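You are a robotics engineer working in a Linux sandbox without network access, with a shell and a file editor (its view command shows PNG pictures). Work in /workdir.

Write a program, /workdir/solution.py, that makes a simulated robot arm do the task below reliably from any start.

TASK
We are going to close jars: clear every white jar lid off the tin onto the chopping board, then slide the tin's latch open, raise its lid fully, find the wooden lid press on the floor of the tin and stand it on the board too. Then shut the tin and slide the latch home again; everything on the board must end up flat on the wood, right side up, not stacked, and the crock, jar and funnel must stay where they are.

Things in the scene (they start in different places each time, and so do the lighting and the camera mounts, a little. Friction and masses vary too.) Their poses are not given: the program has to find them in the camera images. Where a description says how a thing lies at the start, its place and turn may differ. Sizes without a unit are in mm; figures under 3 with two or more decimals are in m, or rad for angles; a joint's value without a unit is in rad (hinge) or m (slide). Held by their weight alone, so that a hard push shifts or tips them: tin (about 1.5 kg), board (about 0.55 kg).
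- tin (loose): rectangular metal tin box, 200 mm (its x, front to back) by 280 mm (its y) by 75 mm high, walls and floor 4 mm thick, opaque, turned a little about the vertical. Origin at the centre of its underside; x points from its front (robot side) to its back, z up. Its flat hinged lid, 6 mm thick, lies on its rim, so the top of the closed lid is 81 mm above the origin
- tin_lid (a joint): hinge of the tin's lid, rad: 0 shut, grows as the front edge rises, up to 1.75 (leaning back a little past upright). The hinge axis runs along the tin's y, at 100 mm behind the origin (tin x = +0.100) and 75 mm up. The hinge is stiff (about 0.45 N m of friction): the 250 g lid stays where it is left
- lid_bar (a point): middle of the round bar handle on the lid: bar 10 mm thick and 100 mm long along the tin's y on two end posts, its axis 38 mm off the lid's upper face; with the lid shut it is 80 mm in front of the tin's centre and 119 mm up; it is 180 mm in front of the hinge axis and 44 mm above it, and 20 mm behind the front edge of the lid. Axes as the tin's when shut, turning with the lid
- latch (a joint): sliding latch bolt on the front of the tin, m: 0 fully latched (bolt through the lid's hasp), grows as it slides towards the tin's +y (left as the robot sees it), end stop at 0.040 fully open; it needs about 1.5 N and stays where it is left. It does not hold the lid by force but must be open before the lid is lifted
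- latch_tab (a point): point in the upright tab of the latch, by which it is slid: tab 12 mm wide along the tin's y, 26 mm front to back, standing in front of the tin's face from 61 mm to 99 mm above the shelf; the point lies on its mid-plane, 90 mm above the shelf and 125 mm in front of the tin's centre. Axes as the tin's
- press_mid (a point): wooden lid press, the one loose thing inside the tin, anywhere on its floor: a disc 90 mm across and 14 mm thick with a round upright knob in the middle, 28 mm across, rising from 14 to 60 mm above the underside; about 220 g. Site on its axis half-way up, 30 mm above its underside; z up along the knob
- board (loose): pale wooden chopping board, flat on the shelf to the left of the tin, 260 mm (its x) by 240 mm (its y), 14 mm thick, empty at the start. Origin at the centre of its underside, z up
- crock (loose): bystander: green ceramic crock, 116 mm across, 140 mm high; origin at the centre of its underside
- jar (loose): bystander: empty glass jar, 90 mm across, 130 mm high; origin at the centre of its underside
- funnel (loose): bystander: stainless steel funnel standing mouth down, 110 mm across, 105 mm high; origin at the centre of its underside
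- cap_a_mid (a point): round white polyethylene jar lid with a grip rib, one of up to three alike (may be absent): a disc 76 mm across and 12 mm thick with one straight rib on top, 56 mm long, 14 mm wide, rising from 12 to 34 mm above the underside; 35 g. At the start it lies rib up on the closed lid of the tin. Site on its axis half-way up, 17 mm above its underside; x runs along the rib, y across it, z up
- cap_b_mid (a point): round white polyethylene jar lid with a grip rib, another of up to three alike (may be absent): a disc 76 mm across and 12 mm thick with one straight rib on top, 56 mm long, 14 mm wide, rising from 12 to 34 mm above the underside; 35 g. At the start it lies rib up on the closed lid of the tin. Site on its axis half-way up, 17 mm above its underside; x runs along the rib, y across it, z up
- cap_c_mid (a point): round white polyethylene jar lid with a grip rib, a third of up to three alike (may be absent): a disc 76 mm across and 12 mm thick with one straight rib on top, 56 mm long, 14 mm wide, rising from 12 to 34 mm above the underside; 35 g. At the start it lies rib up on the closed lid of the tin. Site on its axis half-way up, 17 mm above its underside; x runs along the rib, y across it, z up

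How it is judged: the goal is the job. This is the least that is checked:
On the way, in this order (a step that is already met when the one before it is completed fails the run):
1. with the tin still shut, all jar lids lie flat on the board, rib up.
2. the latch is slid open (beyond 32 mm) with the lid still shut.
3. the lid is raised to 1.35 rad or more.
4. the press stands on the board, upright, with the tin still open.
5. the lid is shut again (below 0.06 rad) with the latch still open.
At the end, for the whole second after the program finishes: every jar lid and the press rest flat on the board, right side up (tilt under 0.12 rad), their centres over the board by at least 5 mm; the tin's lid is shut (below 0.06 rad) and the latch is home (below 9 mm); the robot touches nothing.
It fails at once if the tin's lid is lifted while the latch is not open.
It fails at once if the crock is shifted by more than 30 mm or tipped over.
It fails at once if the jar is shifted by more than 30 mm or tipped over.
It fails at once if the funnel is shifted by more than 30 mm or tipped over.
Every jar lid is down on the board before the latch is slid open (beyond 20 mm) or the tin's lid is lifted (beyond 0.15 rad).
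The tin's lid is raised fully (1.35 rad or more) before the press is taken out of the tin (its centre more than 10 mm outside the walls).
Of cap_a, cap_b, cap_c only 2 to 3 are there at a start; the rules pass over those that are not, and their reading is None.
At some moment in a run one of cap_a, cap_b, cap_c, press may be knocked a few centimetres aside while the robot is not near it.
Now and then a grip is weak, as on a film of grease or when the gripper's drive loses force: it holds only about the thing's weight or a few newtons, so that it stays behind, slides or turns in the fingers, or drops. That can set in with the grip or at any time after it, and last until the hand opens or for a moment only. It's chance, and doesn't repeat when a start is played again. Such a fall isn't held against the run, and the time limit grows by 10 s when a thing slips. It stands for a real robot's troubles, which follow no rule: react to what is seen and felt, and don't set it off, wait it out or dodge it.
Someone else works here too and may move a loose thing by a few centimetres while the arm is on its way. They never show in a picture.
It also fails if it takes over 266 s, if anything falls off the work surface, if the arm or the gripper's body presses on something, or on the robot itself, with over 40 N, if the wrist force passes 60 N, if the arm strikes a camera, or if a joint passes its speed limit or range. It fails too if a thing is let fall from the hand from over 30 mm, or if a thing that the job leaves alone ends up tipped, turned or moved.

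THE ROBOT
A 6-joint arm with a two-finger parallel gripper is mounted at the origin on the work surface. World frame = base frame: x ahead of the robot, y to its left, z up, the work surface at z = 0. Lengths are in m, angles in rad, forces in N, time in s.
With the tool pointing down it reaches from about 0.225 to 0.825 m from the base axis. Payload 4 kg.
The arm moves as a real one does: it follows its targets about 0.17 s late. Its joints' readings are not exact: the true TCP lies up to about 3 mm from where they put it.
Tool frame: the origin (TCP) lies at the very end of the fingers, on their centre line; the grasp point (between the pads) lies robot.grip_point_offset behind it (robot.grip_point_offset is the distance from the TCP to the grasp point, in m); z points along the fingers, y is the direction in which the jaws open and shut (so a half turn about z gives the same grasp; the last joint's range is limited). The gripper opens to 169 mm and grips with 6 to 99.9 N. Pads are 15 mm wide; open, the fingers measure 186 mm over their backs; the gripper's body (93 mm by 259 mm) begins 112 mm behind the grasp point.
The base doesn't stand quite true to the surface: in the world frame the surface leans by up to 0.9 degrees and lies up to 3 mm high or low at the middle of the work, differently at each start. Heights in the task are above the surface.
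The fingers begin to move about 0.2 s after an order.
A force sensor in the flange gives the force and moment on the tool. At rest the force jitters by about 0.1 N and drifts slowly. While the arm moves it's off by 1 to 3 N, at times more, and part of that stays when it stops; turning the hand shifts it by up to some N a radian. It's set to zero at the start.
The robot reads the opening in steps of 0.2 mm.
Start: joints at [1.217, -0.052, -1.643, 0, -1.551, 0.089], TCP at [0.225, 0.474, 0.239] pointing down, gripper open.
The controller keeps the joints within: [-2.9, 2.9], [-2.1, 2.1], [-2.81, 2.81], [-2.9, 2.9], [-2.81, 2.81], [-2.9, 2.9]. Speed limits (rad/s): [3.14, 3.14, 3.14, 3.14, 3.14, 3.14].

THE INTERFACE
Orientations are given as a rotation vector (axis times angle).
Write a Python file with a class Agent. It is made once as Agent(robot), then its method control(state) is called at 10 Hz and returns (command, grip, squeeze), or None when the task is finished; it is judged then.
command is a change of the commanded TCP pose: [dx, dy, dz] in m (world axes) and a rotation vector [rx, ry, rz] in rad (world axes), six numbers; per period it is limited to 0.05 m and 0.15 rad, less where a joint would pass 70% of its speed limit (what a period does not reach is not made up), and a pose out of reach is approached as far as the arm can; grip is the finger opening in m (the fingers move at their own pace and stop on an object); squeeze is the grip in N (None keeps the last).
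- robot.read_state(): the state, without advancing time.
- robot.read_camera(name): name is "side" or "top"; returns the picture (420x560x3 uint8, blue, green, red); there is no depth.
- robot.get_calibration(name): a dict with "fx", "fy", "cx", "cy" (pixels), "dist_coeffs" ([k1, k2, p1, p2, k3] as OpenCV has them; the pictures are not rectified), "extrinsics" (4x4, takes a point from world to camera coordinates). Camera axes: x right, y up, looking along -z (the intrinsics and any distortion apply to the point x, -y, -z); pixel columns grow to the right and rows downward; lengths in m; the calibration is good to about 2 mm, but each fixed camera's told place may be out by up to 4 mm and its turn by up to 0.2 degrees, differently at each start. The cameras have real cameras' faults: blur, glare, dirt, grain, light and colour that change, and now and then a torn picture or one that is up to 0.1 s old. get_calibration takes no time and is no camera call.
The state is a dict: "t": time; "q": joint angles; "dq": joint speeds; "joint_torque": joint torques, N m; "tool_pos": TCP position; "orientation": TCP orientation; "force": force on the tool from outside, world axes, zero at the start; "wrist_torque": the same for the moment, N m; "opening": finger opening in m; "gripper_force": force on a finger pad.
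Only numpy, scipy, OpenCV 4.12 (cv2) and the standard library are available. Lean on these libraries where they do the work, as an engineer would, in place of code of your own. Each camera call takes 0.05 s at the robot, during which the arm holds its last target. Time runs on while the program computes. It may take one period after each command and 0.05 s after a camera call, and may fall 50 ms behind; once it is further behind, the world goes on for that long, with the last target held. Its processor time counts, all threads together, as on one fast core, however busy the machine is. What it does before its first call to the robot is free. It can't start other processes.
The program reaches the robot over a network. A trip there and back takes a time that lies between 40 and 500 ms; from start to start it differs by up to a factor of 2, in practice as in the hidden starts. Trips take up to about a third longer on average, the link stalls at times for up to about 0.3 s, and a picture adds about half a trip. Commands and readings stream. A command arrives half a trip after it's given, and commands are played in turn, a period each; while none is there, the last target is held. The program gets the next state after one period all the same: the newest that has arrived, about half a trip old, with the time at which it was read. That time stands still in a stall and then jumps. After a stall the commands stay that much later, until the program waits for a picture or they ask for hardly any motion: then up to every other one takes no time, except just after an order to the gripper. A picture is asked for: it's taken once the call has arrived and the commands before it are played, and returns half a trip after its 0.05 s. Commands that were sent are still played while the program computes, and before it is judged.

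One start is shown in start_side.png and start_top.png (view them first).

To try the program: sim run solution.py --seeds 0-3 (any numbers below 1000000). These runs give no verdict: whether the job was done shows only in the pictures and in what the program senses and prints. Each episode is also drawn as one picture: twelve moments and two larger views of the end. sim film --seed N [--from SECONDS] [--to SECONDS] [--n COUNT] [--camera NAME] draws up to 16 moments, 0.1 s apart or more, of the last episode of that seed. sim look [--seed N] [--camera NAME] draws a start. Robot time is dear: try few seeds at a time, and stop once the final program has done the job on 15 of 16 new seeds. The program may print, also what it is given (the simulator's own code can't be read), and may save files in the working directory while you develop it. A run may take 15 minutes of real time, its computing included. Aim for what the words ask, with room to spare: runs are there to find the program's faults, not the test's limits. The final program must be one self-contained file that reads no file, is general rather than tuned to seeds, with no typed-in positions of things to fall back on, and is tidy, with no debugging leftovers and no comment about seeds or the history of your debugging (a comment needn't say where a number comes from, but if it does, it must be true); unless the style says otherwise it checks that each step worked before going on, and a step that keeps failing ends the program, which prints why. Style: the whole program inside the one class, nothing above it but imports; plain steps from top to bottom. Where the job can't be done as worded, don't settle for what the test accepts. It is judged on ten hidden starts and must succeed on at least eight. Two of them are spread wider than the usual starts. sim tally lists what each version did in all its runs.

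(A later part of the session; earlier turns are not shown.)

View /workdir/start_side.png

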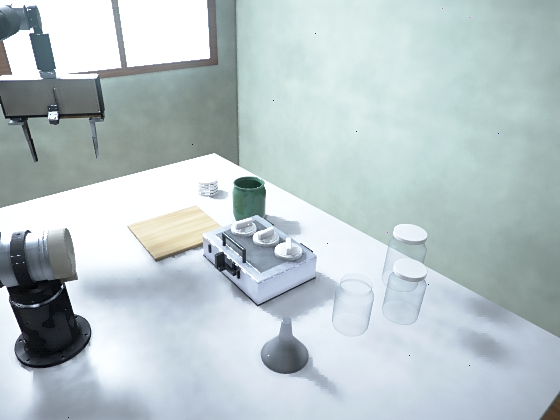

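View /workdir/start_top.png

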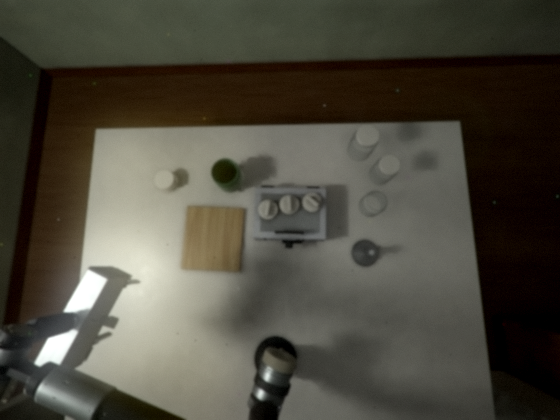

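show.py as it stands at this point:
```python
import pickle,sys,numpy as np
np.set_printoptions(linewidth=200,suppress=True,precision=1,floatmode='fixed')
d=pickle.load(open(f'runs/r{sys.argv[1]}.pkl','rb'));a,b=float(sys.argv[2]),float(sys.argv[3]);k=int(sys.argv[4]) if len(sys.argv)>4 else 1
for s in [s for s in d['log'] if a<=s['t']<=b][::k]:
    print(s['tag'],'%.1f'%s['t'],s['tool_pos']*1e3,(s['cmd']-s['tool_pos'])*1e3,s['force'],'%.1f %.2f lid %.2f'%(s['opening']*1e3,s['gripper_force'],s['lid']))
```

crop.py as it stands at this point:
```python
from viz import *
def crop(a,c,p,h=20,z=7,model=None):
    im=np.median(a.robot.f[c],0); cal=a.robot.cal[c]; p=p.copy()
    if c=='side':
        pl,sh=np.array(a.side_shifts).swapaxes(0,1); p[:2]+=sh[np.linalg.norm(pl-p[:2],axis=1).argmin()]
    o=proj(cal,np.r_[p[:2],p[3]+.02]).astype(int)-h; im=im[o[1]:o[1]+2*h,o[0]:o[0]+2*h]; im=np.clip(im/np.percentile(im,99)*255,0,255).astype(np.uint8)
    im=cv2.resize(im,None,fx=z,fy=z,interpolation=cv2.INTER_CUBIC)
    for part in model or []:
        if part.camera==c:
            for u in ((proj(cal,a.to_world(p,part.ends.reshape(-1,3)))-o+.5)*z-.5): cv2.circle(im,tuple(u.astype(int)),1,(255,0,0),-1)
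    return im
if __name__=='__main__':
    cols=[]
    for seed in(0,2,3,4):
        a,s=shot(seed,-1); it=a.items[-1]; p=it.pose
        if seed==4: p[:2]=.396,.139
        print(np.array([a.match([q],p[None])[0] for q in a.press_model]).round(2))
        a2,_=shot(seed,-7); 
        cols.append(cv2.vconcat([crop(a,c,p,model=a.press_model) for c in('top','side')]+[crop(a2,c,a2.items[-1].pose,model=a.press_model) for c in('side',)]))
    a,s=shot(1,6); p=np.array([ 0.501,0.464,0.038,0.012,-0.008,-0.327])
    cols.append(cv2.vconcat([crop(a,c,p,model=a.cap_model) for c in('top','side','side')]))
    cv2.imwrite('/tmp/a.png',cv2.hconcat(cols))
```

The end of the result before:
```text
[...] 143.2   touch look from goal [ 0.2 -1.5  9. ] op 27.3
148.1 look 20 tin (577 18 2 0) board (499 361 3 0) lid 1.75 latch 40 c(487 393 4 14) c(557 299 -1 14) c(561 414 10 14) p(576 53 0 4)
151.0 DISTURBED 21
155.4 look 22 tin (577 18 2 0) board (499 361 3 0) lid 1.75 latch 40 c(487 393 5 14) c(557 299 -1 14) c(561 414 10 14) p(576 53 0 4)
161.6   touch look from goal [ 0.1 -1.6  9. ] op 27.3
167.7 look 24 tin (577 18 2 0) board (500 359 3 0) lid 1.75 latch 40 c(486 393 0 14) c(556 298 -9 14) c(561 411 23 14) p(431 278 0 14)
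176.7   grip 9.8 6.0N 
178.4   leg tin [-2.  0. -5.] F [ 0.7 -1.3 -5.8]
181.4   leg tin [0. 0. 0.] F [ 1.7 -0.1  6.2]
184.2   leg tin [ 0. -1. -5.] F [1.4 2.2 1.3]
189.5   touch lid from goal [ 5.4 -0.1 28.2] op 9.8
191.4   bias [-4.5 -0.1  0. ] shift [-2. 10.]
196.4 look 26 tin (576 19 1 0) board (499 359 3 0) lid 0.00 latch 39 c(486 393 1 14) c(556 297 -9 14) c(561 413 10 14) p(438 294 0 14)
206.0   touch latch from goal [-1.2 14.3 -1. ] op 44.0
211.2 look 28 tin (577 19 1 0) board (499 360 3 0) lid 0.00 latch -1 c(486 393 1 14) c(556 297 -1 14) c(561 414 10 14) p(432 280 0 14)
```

```bash
cd /workdir && python3 show.py 46 63.5 70.5 2; echo; python3 show.py 43 60 64.6 2; python3 show.py 46 50 53 3
```

View /workdir/pics/film_68_46.png

```text
look 63.6 [558.2 308.3 144.6] [  0.6   2.3 -52.6] [1.6 0.9 1.7] 13.8 20.00 lid 0.00
look 63.8 [559.7 309.7 118.6] [ -0.9   0.8 -41.6] [ 1.5  0.8 -0.2] 13.8 20.00 lid 0.00
look 64.0 [557.7 309.3  89.9] [  1.0   1.2 -12.9] [ 1.2  0.1 -0.8] 13.8 20.00 lid 0.00
look 64.2 [557.9 309.7  78.0] [ 0.9  0.9 -1.0] [ 1.5  0.6 -0.3] 13.8 20.00 lid 0.00
look 64.4 [558.2 310.0  76.8] [0.6 0.6 0.2] [ 1.9  0.3 -0.0] 13.8 20.00 lid 0.00
look 64.6 [558.2 310.0  76.5] [ 0.6  0.6 -3.5] [2.2 0.6 0.2] 13.8 20.00 lid 0.00
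look 64.8 [558.2 310.0  75.3] [ 0.6  0.6 -6.3] [ 2.4  0.9 -0.0] 13.8 20.00 lid 0.00
look 65.0 [558.1 309.9  71.7] [ 0.7  0.6 -6.7] [1.6 0.3 0.3] 13.8 20.00 lid 0.00
look 65.2 [558.1 309.9  67.9] [ 0.7  0.6 -6.9] [ 1.7  0.7 -0.4] 13.8 20.00 lid 0.00
look 65.4 [558.1 309.9  63.9] [ 0.7  0.6 -6.9] [1.5 0.9 0.3] 13.8 20.00 lid 0.00
look 65.6 [558.1 310.0  59.7] [ 0.7  0.6 -6.7] [ 2.0 -0.0  0.2] 13.8 20.00 lid 0.00
look 65.8 [558.1 310.0  55.7] [ 0.6  0.6 -6.7] [ 1.5  0.4 -0.0] 13.8 20.00 lid 0.00
look 66.0 [558.1 310.0  51.7] [ 0.6  0.6 -6.7] [ 1.6  0.5 -0.0] 13.8 20.00 lid 0.00
look 66.2 [558.1 309.9  47.7] [ 0.7  0.6 -6.7] [ 1.5  0.8 -0.3] 13.8 20.00 lid 0.00
look 66.4 [558.1 309.9  43.7] [ 0.6  0.6 -5.3] [ 1.5 -0.2 -0.3] 13.8 20.00 lid 0.00
look 66.6 [558.1 309.9  39.8] [ 0.7  0.6 -2.6] [ 1.3  0.5 -0.3] 13.8 20.00 lid 0.00
look 66.8 [558.1 309.9  37.6] [ 0.7  0.6 -1.6] [1.6 0.7 0.2] 13.8 20.00 lid 0.00
look 67.0 [558.2 310.0  36.4] [ 0.6  0.6 -1.6] [1.9 0.8 0.1] 13.8 20.00 lid 0.00
look 67.2 [558.1 310.0  35.1] [ 0.6  0.6 -1.5] [1.9 1.1 0.1] 13.8 20.00 lid 0.00
look 67.4 [558.1 310.0  33.9] [ 0.6  0.6 -1.5] [2.5 1.0 0.3] 13.8 20.00 lid 0.00
look 67.6 [558.1 309.9  32.7] [ 0.7  0.6 -1.5] [2.2 1.0 0.4] 13.8 20.00 lid 0.00
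look 67.8 [558.1 309.9  31.5] [ 0.6  0.6 -1.5] [ 2.1  1.0 -0.0] 13.8 20.00 lid 0.00
look 68.0 [558.1 309.9  30.3] [ 0.7  0.6 -1.5] [ 1.8  0.0 -0.6] 13.8 20.00 lid 0.00
look 68.2 [558.1 310.0  29.1] [ 0.6  0.6 -1.5] [ 1.8  0.4 -0.2] 13.8 20.00 lid 0.00
look 68.4 [558.2 310.0  27.9] [ 0.6  0.6 -1.5] [1.6 0.2 0.2] 13.8 20.00 lid 0.00
look 68.6 [558.5 310.1  27.2] [ 0.3  0.5 -2.0] [1.5 0.5 2.2] 13.8 20.00 lid 0.00
look 68.8 [558.5 310.0  25.8] [ 0.3  0.5 -1.8] [2.0 0.6 1.5] 13.8 20.00 lid 0.00
look 69.0 [558.4 310.0  24.4] [ 0.4  0.6 -1.6] [1.8 0.7 2.6] 13.8 20.00 lid 0.00
look 69.2 [558.4 310.0  23.1] [ 0.4  0.6 -1.5] [1.5 0.7 2.2] 13.8 20.00 lid 0.00
look 69.4 [558.4 310.0  21.9] [ 0.4  0.6 -1.5] [1.9 1.0 1.9] 14.0 20.00 lid 0.00
look 69.6 [558.4 310.0  20.8] [0.4 0.6 0.0] [1.4 1.0 3.6] 14.0 21.36 lid 0.00
look 69.8 [558.3 310.0  20.7] [0.4 0.6 0.1] [1.8 0.9 6.5] 14.0 22.70 lid 0.00
look 70.0 [558.4 310.0  20.7] [0.4 0.6 0.1] [1.6 1.0 6.1] 14.0 22.32 lid 0.00
look 70.2 [558.6 312.6  20.7] [ 0.2 -2.0  0.1] [1.0 2.6 9.6] 39.7 4.81 lid 0.00
look 70.4 [558.7 312.7  20.7] [ 0.1 -2.1  0.1] [2.2 2.8 9.1] 42.0 4.57 lid 0.00

put 60.1 [462.1 233.1  87.3] [  0.3   1.8 -10.3] [-0.3 -2.2 -0.7] 13.8 20.00 lid 0.00
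put 60.3 [462.0 234.1  77.8] [ 0.3  0.9 -0.8] [ 0.5 -2.6 -0.5] 13.8 20.00 lid 0.00
put 60.8 [462.0 234.7  76.6] [0.4 0.3 0.4] [ 0.3 -2.5 -0.3] 13.8 20.00 lid 0.00
put 61.0 [461.9 234.6  76.5] [0.4 0.3 0.5] [ 0.5 -2.5 -0.7] 13.8 20.00 lid 0.00
put 61.2 [461.9 234.6  76.5] [ 0.4  0.3 -3.5] [ 0.3 -2.9 -0.3] 13.8 20.00 lid 0.00
put 61.4 [461.9 234.6  75.0] [ 0.4  0.3 -6.0] [ 0.8 -2.1 -0.3] 13.8 20.00 lid 0.00
put 61.6 [461.9 234.6  71.2] [ 0.5  0.3 -6.2] [ 0.7 -2.4 -0.3] 13.8 20.00 lid 0.00
put 61.8 [461.9 234.6  67.5] [ 0.4  0.3 -6.5] [ 0.7 -2.6  0.0] 13.8 20.00 lid 0.00
put 62.0 [462.0 234.6  63.3] [ 0.4  0.4 -6.3] [ 0.4 -2.4  0.0] 13.8 20.00 lid 0.00
put 62.2 [462.0 234.6  59.5] [ 0.4  0.3 -6.5] [ 0.2 -2.4 -1.0] 13.8 20.00 lid 0.00
put 62.4 [462.0 234.6  55.5] [ 0.4  0.3 -6.5] [ 0.6 -2.2  0.2] 13.8 20.00 lid 0.00
put 62.6 [462.0 234.6  51.5] [ 0.4  0.3 -6.5] [ 0.7 -2.0 -0.2] 13.8 20.00 lid 0.00
put 62.8 [462.0 234.6  47.3] [ 0.4  0.3 -6.3] [ 0.3 -2.5 -0.6] 13.8 20.00 lid 0.00
put 63.0 [462.0 234.6  43.5] [ 0.4  0.3 -5.1] [ 0.4 -1.9  0.1] 13.8 20.00 lid 0.00
put 63.2 [461.9 234.6  39.6] [ 0.4  0.4 -2.4] [ 0.5 -2.2 -0.1] 13.8 20.00 lid 0.00
put 63.4 [462.0 234.6  37.7] [ 0.4  0.3 -1.7] [ 0.6 -1.6 -0.0] 13.8 20.00 lid 0.00
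put 63.6 [462.0 234.6  36.5] [ 0.3  0.3 -1.7] [ 0.6 -2.3  0.0] 13.8 20.00 lid 0.00
put 63.8 [462.2 234.7  35.7] [0.1 0.2 0.0] [ 0.4 -2.4  3.2] 13.8 20.01 lid 0.00
put 64.0 [462.5 234.9  35.2] [-0.2  0.1  0.5] [ 0.5 -2.5  6.2] 13.8 20.04 lid 0.00
put 64.2 [462.6 234.9  35.2] [-0.2  0.0  0.5] [ 0.7 -2.7  2.1] 14.2 0.63 lid 0.00
put 64.4 [462.2 234.7  34.7] [0.2 0.3 0.9] [ 0.8 -2.0  0.5] 40.8 0.00 lid 0.00
pick 50.0 [611.1 -64.8 126.4] [ 0.4  0.8 -5.4] [ 2.6 -0.5  0.8] 42.0 0.00 lid 0.00
pick 50.3 [610.9 -64.8 121.6] [ 0.6  0.8 -6.6] [ 2.8 -0.2  0.2] 42.0 0.00 lid 0.00
pick 50.6 [610.9 -64.8 115.7] [ 0.6  0.8 -6.7] [ 3.1 -0.3  0.7] 42.0 0.00 lid 0.00
pick 50.9 [611.0 -64.8 109.8] [ 0.5  0.8 -6.8] [3.0 0.4 0.1] 42.0 0.00 lid 0.00
pick 51.2 [610.9 -64.8 103.8] [ 0.6  0.8 -4.8] [ 2.4 -0.1  0.8] 42.0 0.00 lid 0.00
pick 51.5 [610.9 -64.8  98.8] [0.6 0.8 0.2] [2.9 0.1 0.7] 42.0 0.00 lid 0.00
pick 51.8 [611.0 -64.7  98.4] [0.5 0.7 0.6] [3.0 0.1 0.5] 42.0 0.00 lid 0.00
pick 52.1 [611.0 -64.7  98.4] [0.5 0.7 0.6] [ 2.5 -0.1  0.5] 28.2 0.00 lid 0.00
put 52.4 [610.9 -64.7  98.4] [0.6 0.7 4.6] [ 2.6 -0.2  1.7] 13.8 20.00 lid 0.00
put 52.7 [610.9 -64.7  98.5] [ 0.6  0.7 40.5] [ 2.6  0.0 -0.2] 13.8 20.00 lid 0.00
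```

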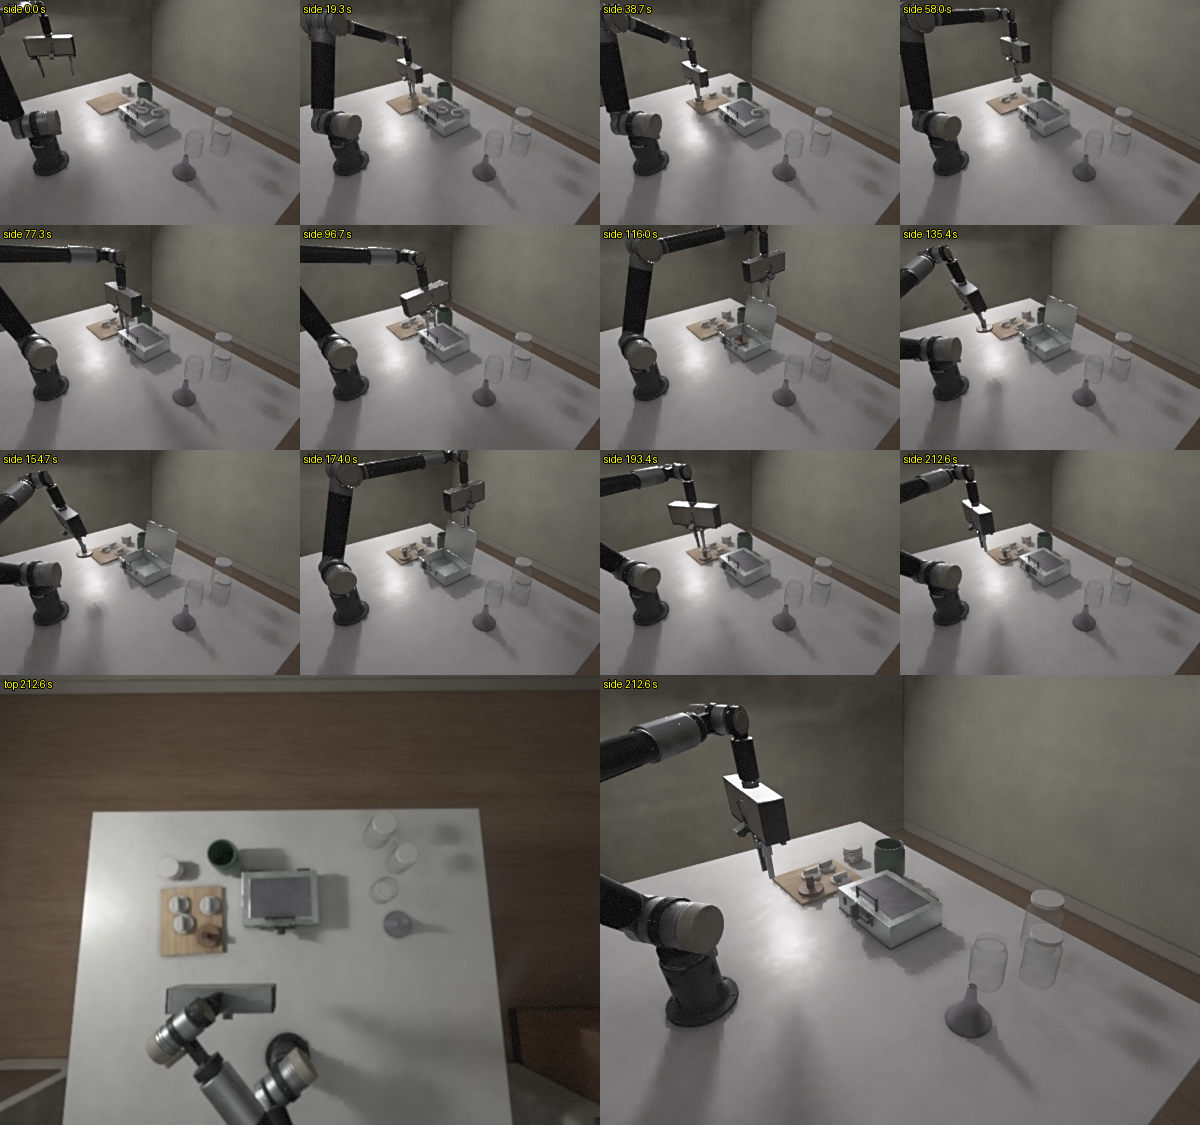

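```bash
cd /workdir && cat viz.py; cat > t9.py <<'EOF'
from crop import *
tiles=[]
for seed in [0,2,3,32,33,35,36,38,39,40,41,42,43,44,45,46]:
    d=pickle.load(open(f'runs/r{seed}.pkl','rb'))
    L=d['log']; rel=[i for i in range(1,len(L)) if L[i-1]['grip']==0 and L[i]['grip']>.07]
    if not rel: continue
    t=L[rel[-1]]['t']; P=L[rel[-1]]['tool_pos']
    ks=[k for k,s in enumerate(d['shots']) if s['kind']=='look' and s['t']>t]
    caps=[L[i]['tool_pos'] for i in range(1,len(L)) if L[i-1]['grip']==0 and L[i]['grip']==.042 and L[i]['tool_pos'][2]<.05]
    seen=[i.pose for i in d['shots'][ks[0]]['after']['items'] if i.name=='cap']
    e=np.array([min((s[:2]-c[:2] for s in seen),key=np.linalg.norm) for c in caps]); e=e[np.linalg.norm(e,axis=1)<.02].mean(0)
    for k in ks[0],ks[-1]:
        a,s=shot(seed,k,d=d); M=a.press_model; p=np.r_[P[:2]+e,0,.014,0,0]; o=[]
        for name,m in dict(all=M,warm=M[:1],dark=M[1:2],knob=M[2:3],sd=M[3:4],sk=M[4:5],sl=M[5:]).items():
            q,sc=a.search(m,p,.024,0); o.append('%s %3.0f %3.0f %.2f|'%(name,*((q-p)[:2]*1e3),sc))
        print(seed,*o)
    tiles.append(cv2.vconcat([crop(a,c,p,h=20,z=5,model=[M[0]]+M[3:]) for c in('top','side')]))
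tiles+= [tiles[0]*0]*(16-len(tiles))
cv2.imwrite('/tmp/a.png',cv2.vconcat([cv2.hconcat(tiles[:8]),cv2.hconcat(tiles[8:])]))
EOF
python3 t9.py
```

```text
from off import *
import sys,copy
def shot(seed,k,state='after',d=None):
    d=d or pickle.load(open(f'runs/r{seed}.pkl','rb')); s=d['shots'][k]
    a=Agent(Fake(d['cal'],s['frames'])); vars(a).update(copy.deepcopy(s.get(state,s['after'])))
    p6=lambda p:np.r_[p,np.zeros(6-len(p))]
    a.tin,a.board=p6(a.tin),p6(a.board)
    for i in a.items: i.pose=p6(i.pose)
    a.take_pictures(*[c for c in('top','side') if a.robot.f[c]],count=3 if s['kind']!='glance' else len(a.robot.f['side'])); return a,s
def draw(a,c,z=4,over=True):
    im=np.median(a.robot.f[c],0); cal=a.robot.cal[c]
    cen=proj(cal,np.r_[(a.tin[:2]+a.board[:2])/2+[0.02,-.02],.08]).astype(int); h=(65,100)
    o=cen-[h[1],h[0]]; im=im[o[1]:o[1]+2*h[0],o[0]:o[0]+2*h[1]]; im=np.clip(im/np.percentile(im,99)*255,0,255).astype(np.uint8)
    im=cv2.resize(im,None,fx=z,fy=z,interpolation=cv2.INTER_CUBIC)
    if over:
      for m,p in [(a.turned(a.outline_model,a.lid)+a.body_model[:1],a.tin),(a.board_model,a.board)]+[(a.item_model(i)[:2] if i.name=='cap' else a.item_model(i),i.pose) for i in a.items]:
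        p=p.copy()
        if c=='side':
            pl,sh=np.array(a.side_shifts).swapaxes(0,1); p[:2]+=sh[np.linalg.norm(pl-p[:2],axis=1).argmin()]
        for part in m:
            if part.camera!=c: continue
            for u in ((proj(cal,a.to_world(p,part.ends.reshape(-1,3)))-o+.5)*z-.5): cv2.circle(im,tuple(u.astype(int)),1,(0,0,255),-1)
    return im
if __name__=='__main__':
    rows=[]
    for arg in sys.argv[1:]:
        seed,k=arg.split(':'); a,s=shot(seed,int(k))
        ims=[draw(a,c) if a.robot.f[c] else np.zeros((520,800,3),np.uint8) for c in('top','side')]
        cv2.putText(ims[0],f"{arg} {s['kind']} t={s['t']:.0f}",(5,20),0,.7,(0,0,255),2); rows.append(cv2.hconcat(ims))
    cv2.imwrite('/tmp/a.png',cv2.vconcat(rows))
32 all  -6  -7 0.56| warm  -6  -6 0.40| dark  -6  -8 0.58| knob  -6 -19 0.53| sd  -4  -3 0.61| sk  -5  -6 0.72| sl  -9 -12 0.87|
32 all  -6  -7 0.58| warm  -7  -6 0.38| dark  -7  -9 0.60| knob  -7 -21 0.55| sd  -4  -3 0.61| sk  -5  -6 0.70| sl  -8 -13 0.86|
33 all  -1  -6 0.61| warm  -1  -9 0.60| dark  -1 -10 0.65| knob  -1 -21 0.65| sd   0  -2 0.55| sk   0  -3 0.71| sl  -5 -12 0.82|
33 all  -2  -6 0.60| warm  -1  -9 0.61| dark  -1 -10 0.66| knob  -1 -20 0.65| sd  -1  -3 0.55| sk   0  -3 0.70| sl  -5 -11 0.81|
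35 all  -1  -7 0.56| warm  -3  -9 0.50| dark  -5 -14 0.52| knob  -2  -7 0.70| sd   1  -2 0.63| sk  -8 -18 0.52| sl  -3  -7 0.92|
35 all  -1  -6 0.56| warm  -3  -9 0.50| dark  -3 -14 0.52| knob  -2  -6 0.70| sd   1  -2 0.63| sk  -8 -18 0.53| sl  -2  -8 0.92|
38 all  -4  -6 0.56| warm  -5  -7 0.59| dark  -7  -8 0.63| knob  -1  -3 0.55| sd  -3  -3 0.52| sk  -9 -16 0.49| sl  -4 -10 0.87|
38 all  -4  -6 0.55| warm  -6  -7 0.59| dark  -7  -8 0.63| knob   0  -3 0.56| sd  -3  -3 0.51| sk  -9 -16 0.47| sl  -4 -10 0.86|
39 all  -4  -7 0.54| warm  -6  -7 0.38| dark  -7 -14 0.55| knob  -4  -7 0.65| sd  -2  -2 0.50| sk  -1  -2 0.64| sl  -5 -11 0.83|
39 all  -3  -6 0.54| warm  -5  -8 0.38| dark  -7 -15 0.54| knob  -4  -7 0.65| sd  -2  -2 0.50| sk  -1  -2 0.64| sl  -5 -11 0.83|
40 all  -4  -5 0.59| warm  -2  -6 0.42| dark   0 -17 0.60| knob  -3 -16 0.62| sd  -4  -1 0.58| sk  -3  -2 0.73| sl  -8 -11 0.84|
40 all  -4  -5 0.59| warm  -2  -6 0.41| dark  -1 -18 0.60| knob  -2 -16 0.62| sd  -4  -1 0.57| sk  -3  -2 0.73| sl  -7 -12 0.83|
41 all  -2  -1 0.52| warm  -1  -4 0.23| dark  -2  -5 0.61| knob  -4 -18 0.47| sd   1   3 0.61| sk  -1   3 0.65| sl  -1   2 0.83|
41 all  -2  -1 0.52| warm  -2  -4 0.23| dark  -2  -6 0.60| knob  -3 -15 0.45| sd   1   3 0.61| sk  -1   3 0.65| sl   0   4 0.83|
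42 all  -4 -13 0.56| warm -20 -27 0.52| dark  -7 -14 0.65| knob -11 -20 0.52| sd  -4 -10 0.63| sk  -9 -22 0.46| sl  -5 -16 0.87|
42 all  -4 -12 0.57| warm -19 -30 0.50| dark  -8 -15 0.66| knob  -3 -12 0.52| sd  -4 -10 0.63| sk -11 -24 0.46| sl  -6 -17 0.88|
43 all  -4  -4 0.58| warm  -4  -6 0.53| dark  -4  -7 0.66| knob  -7 -30 0.55| sd  -3  -2 0.56| sk  -3  -2 0.58| sl  -7  -8 0.89|
43 all  -5  -4 0.58| warm  -4  -6 0.54| dark  -4  -6 0.66| knob  -8 -15 0.53| sd  -3  -2 0.56| sk  -3  -2 0.58| sl  -7  -8 0.89|
44 all  -1 -14 0.48| warm -31 -27 0.33| dark   1 -16 0.54| knob   4 -11 0.57| sd   4   1 0.54| sk   6   0 0.55| sl  -1 -11 0.88|
44 all  -1 -13 0.48| warm -31 -27 0.33| dark   2 -16 0.54| knob   4 -10 0.58| sd   4   1 0.54| sk   6   0 0.55| sl  -1 -11 0.88|
45 all   6  -4 0.61| warm   7  -5 0.51| dark   7  -6 0.59| knob   4  -5 0.63| sd   6  -4 0.57| sk   7  -1 0.68| sl   3 -10 0.82|
45 all   6  -5 0.61| warm   8  -6 0.52| dark   8  -6 0.60| knob   4  -6 0.64| sd   6  -3 0.57| sk   6  -1 0.65| sl   3 -11 0.82|
46 all  -4   1 0.43| warm  -2  10 0.42| dark  -6  -7 0.58| knob  -2   5 0.52| sd  -2   5 0.50| sk  -9 -10 0.50| sl -14 -22 0.85|
46 all  -9 -12 0.44| warm  -1  10 0.32| dark  -6  -5 0.58| knob  -2   5 0.50| sd  -2   5 0.50| sk  -9 -10 0.50| sl -14 -22 0.85|
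```

View /tmp/a.png

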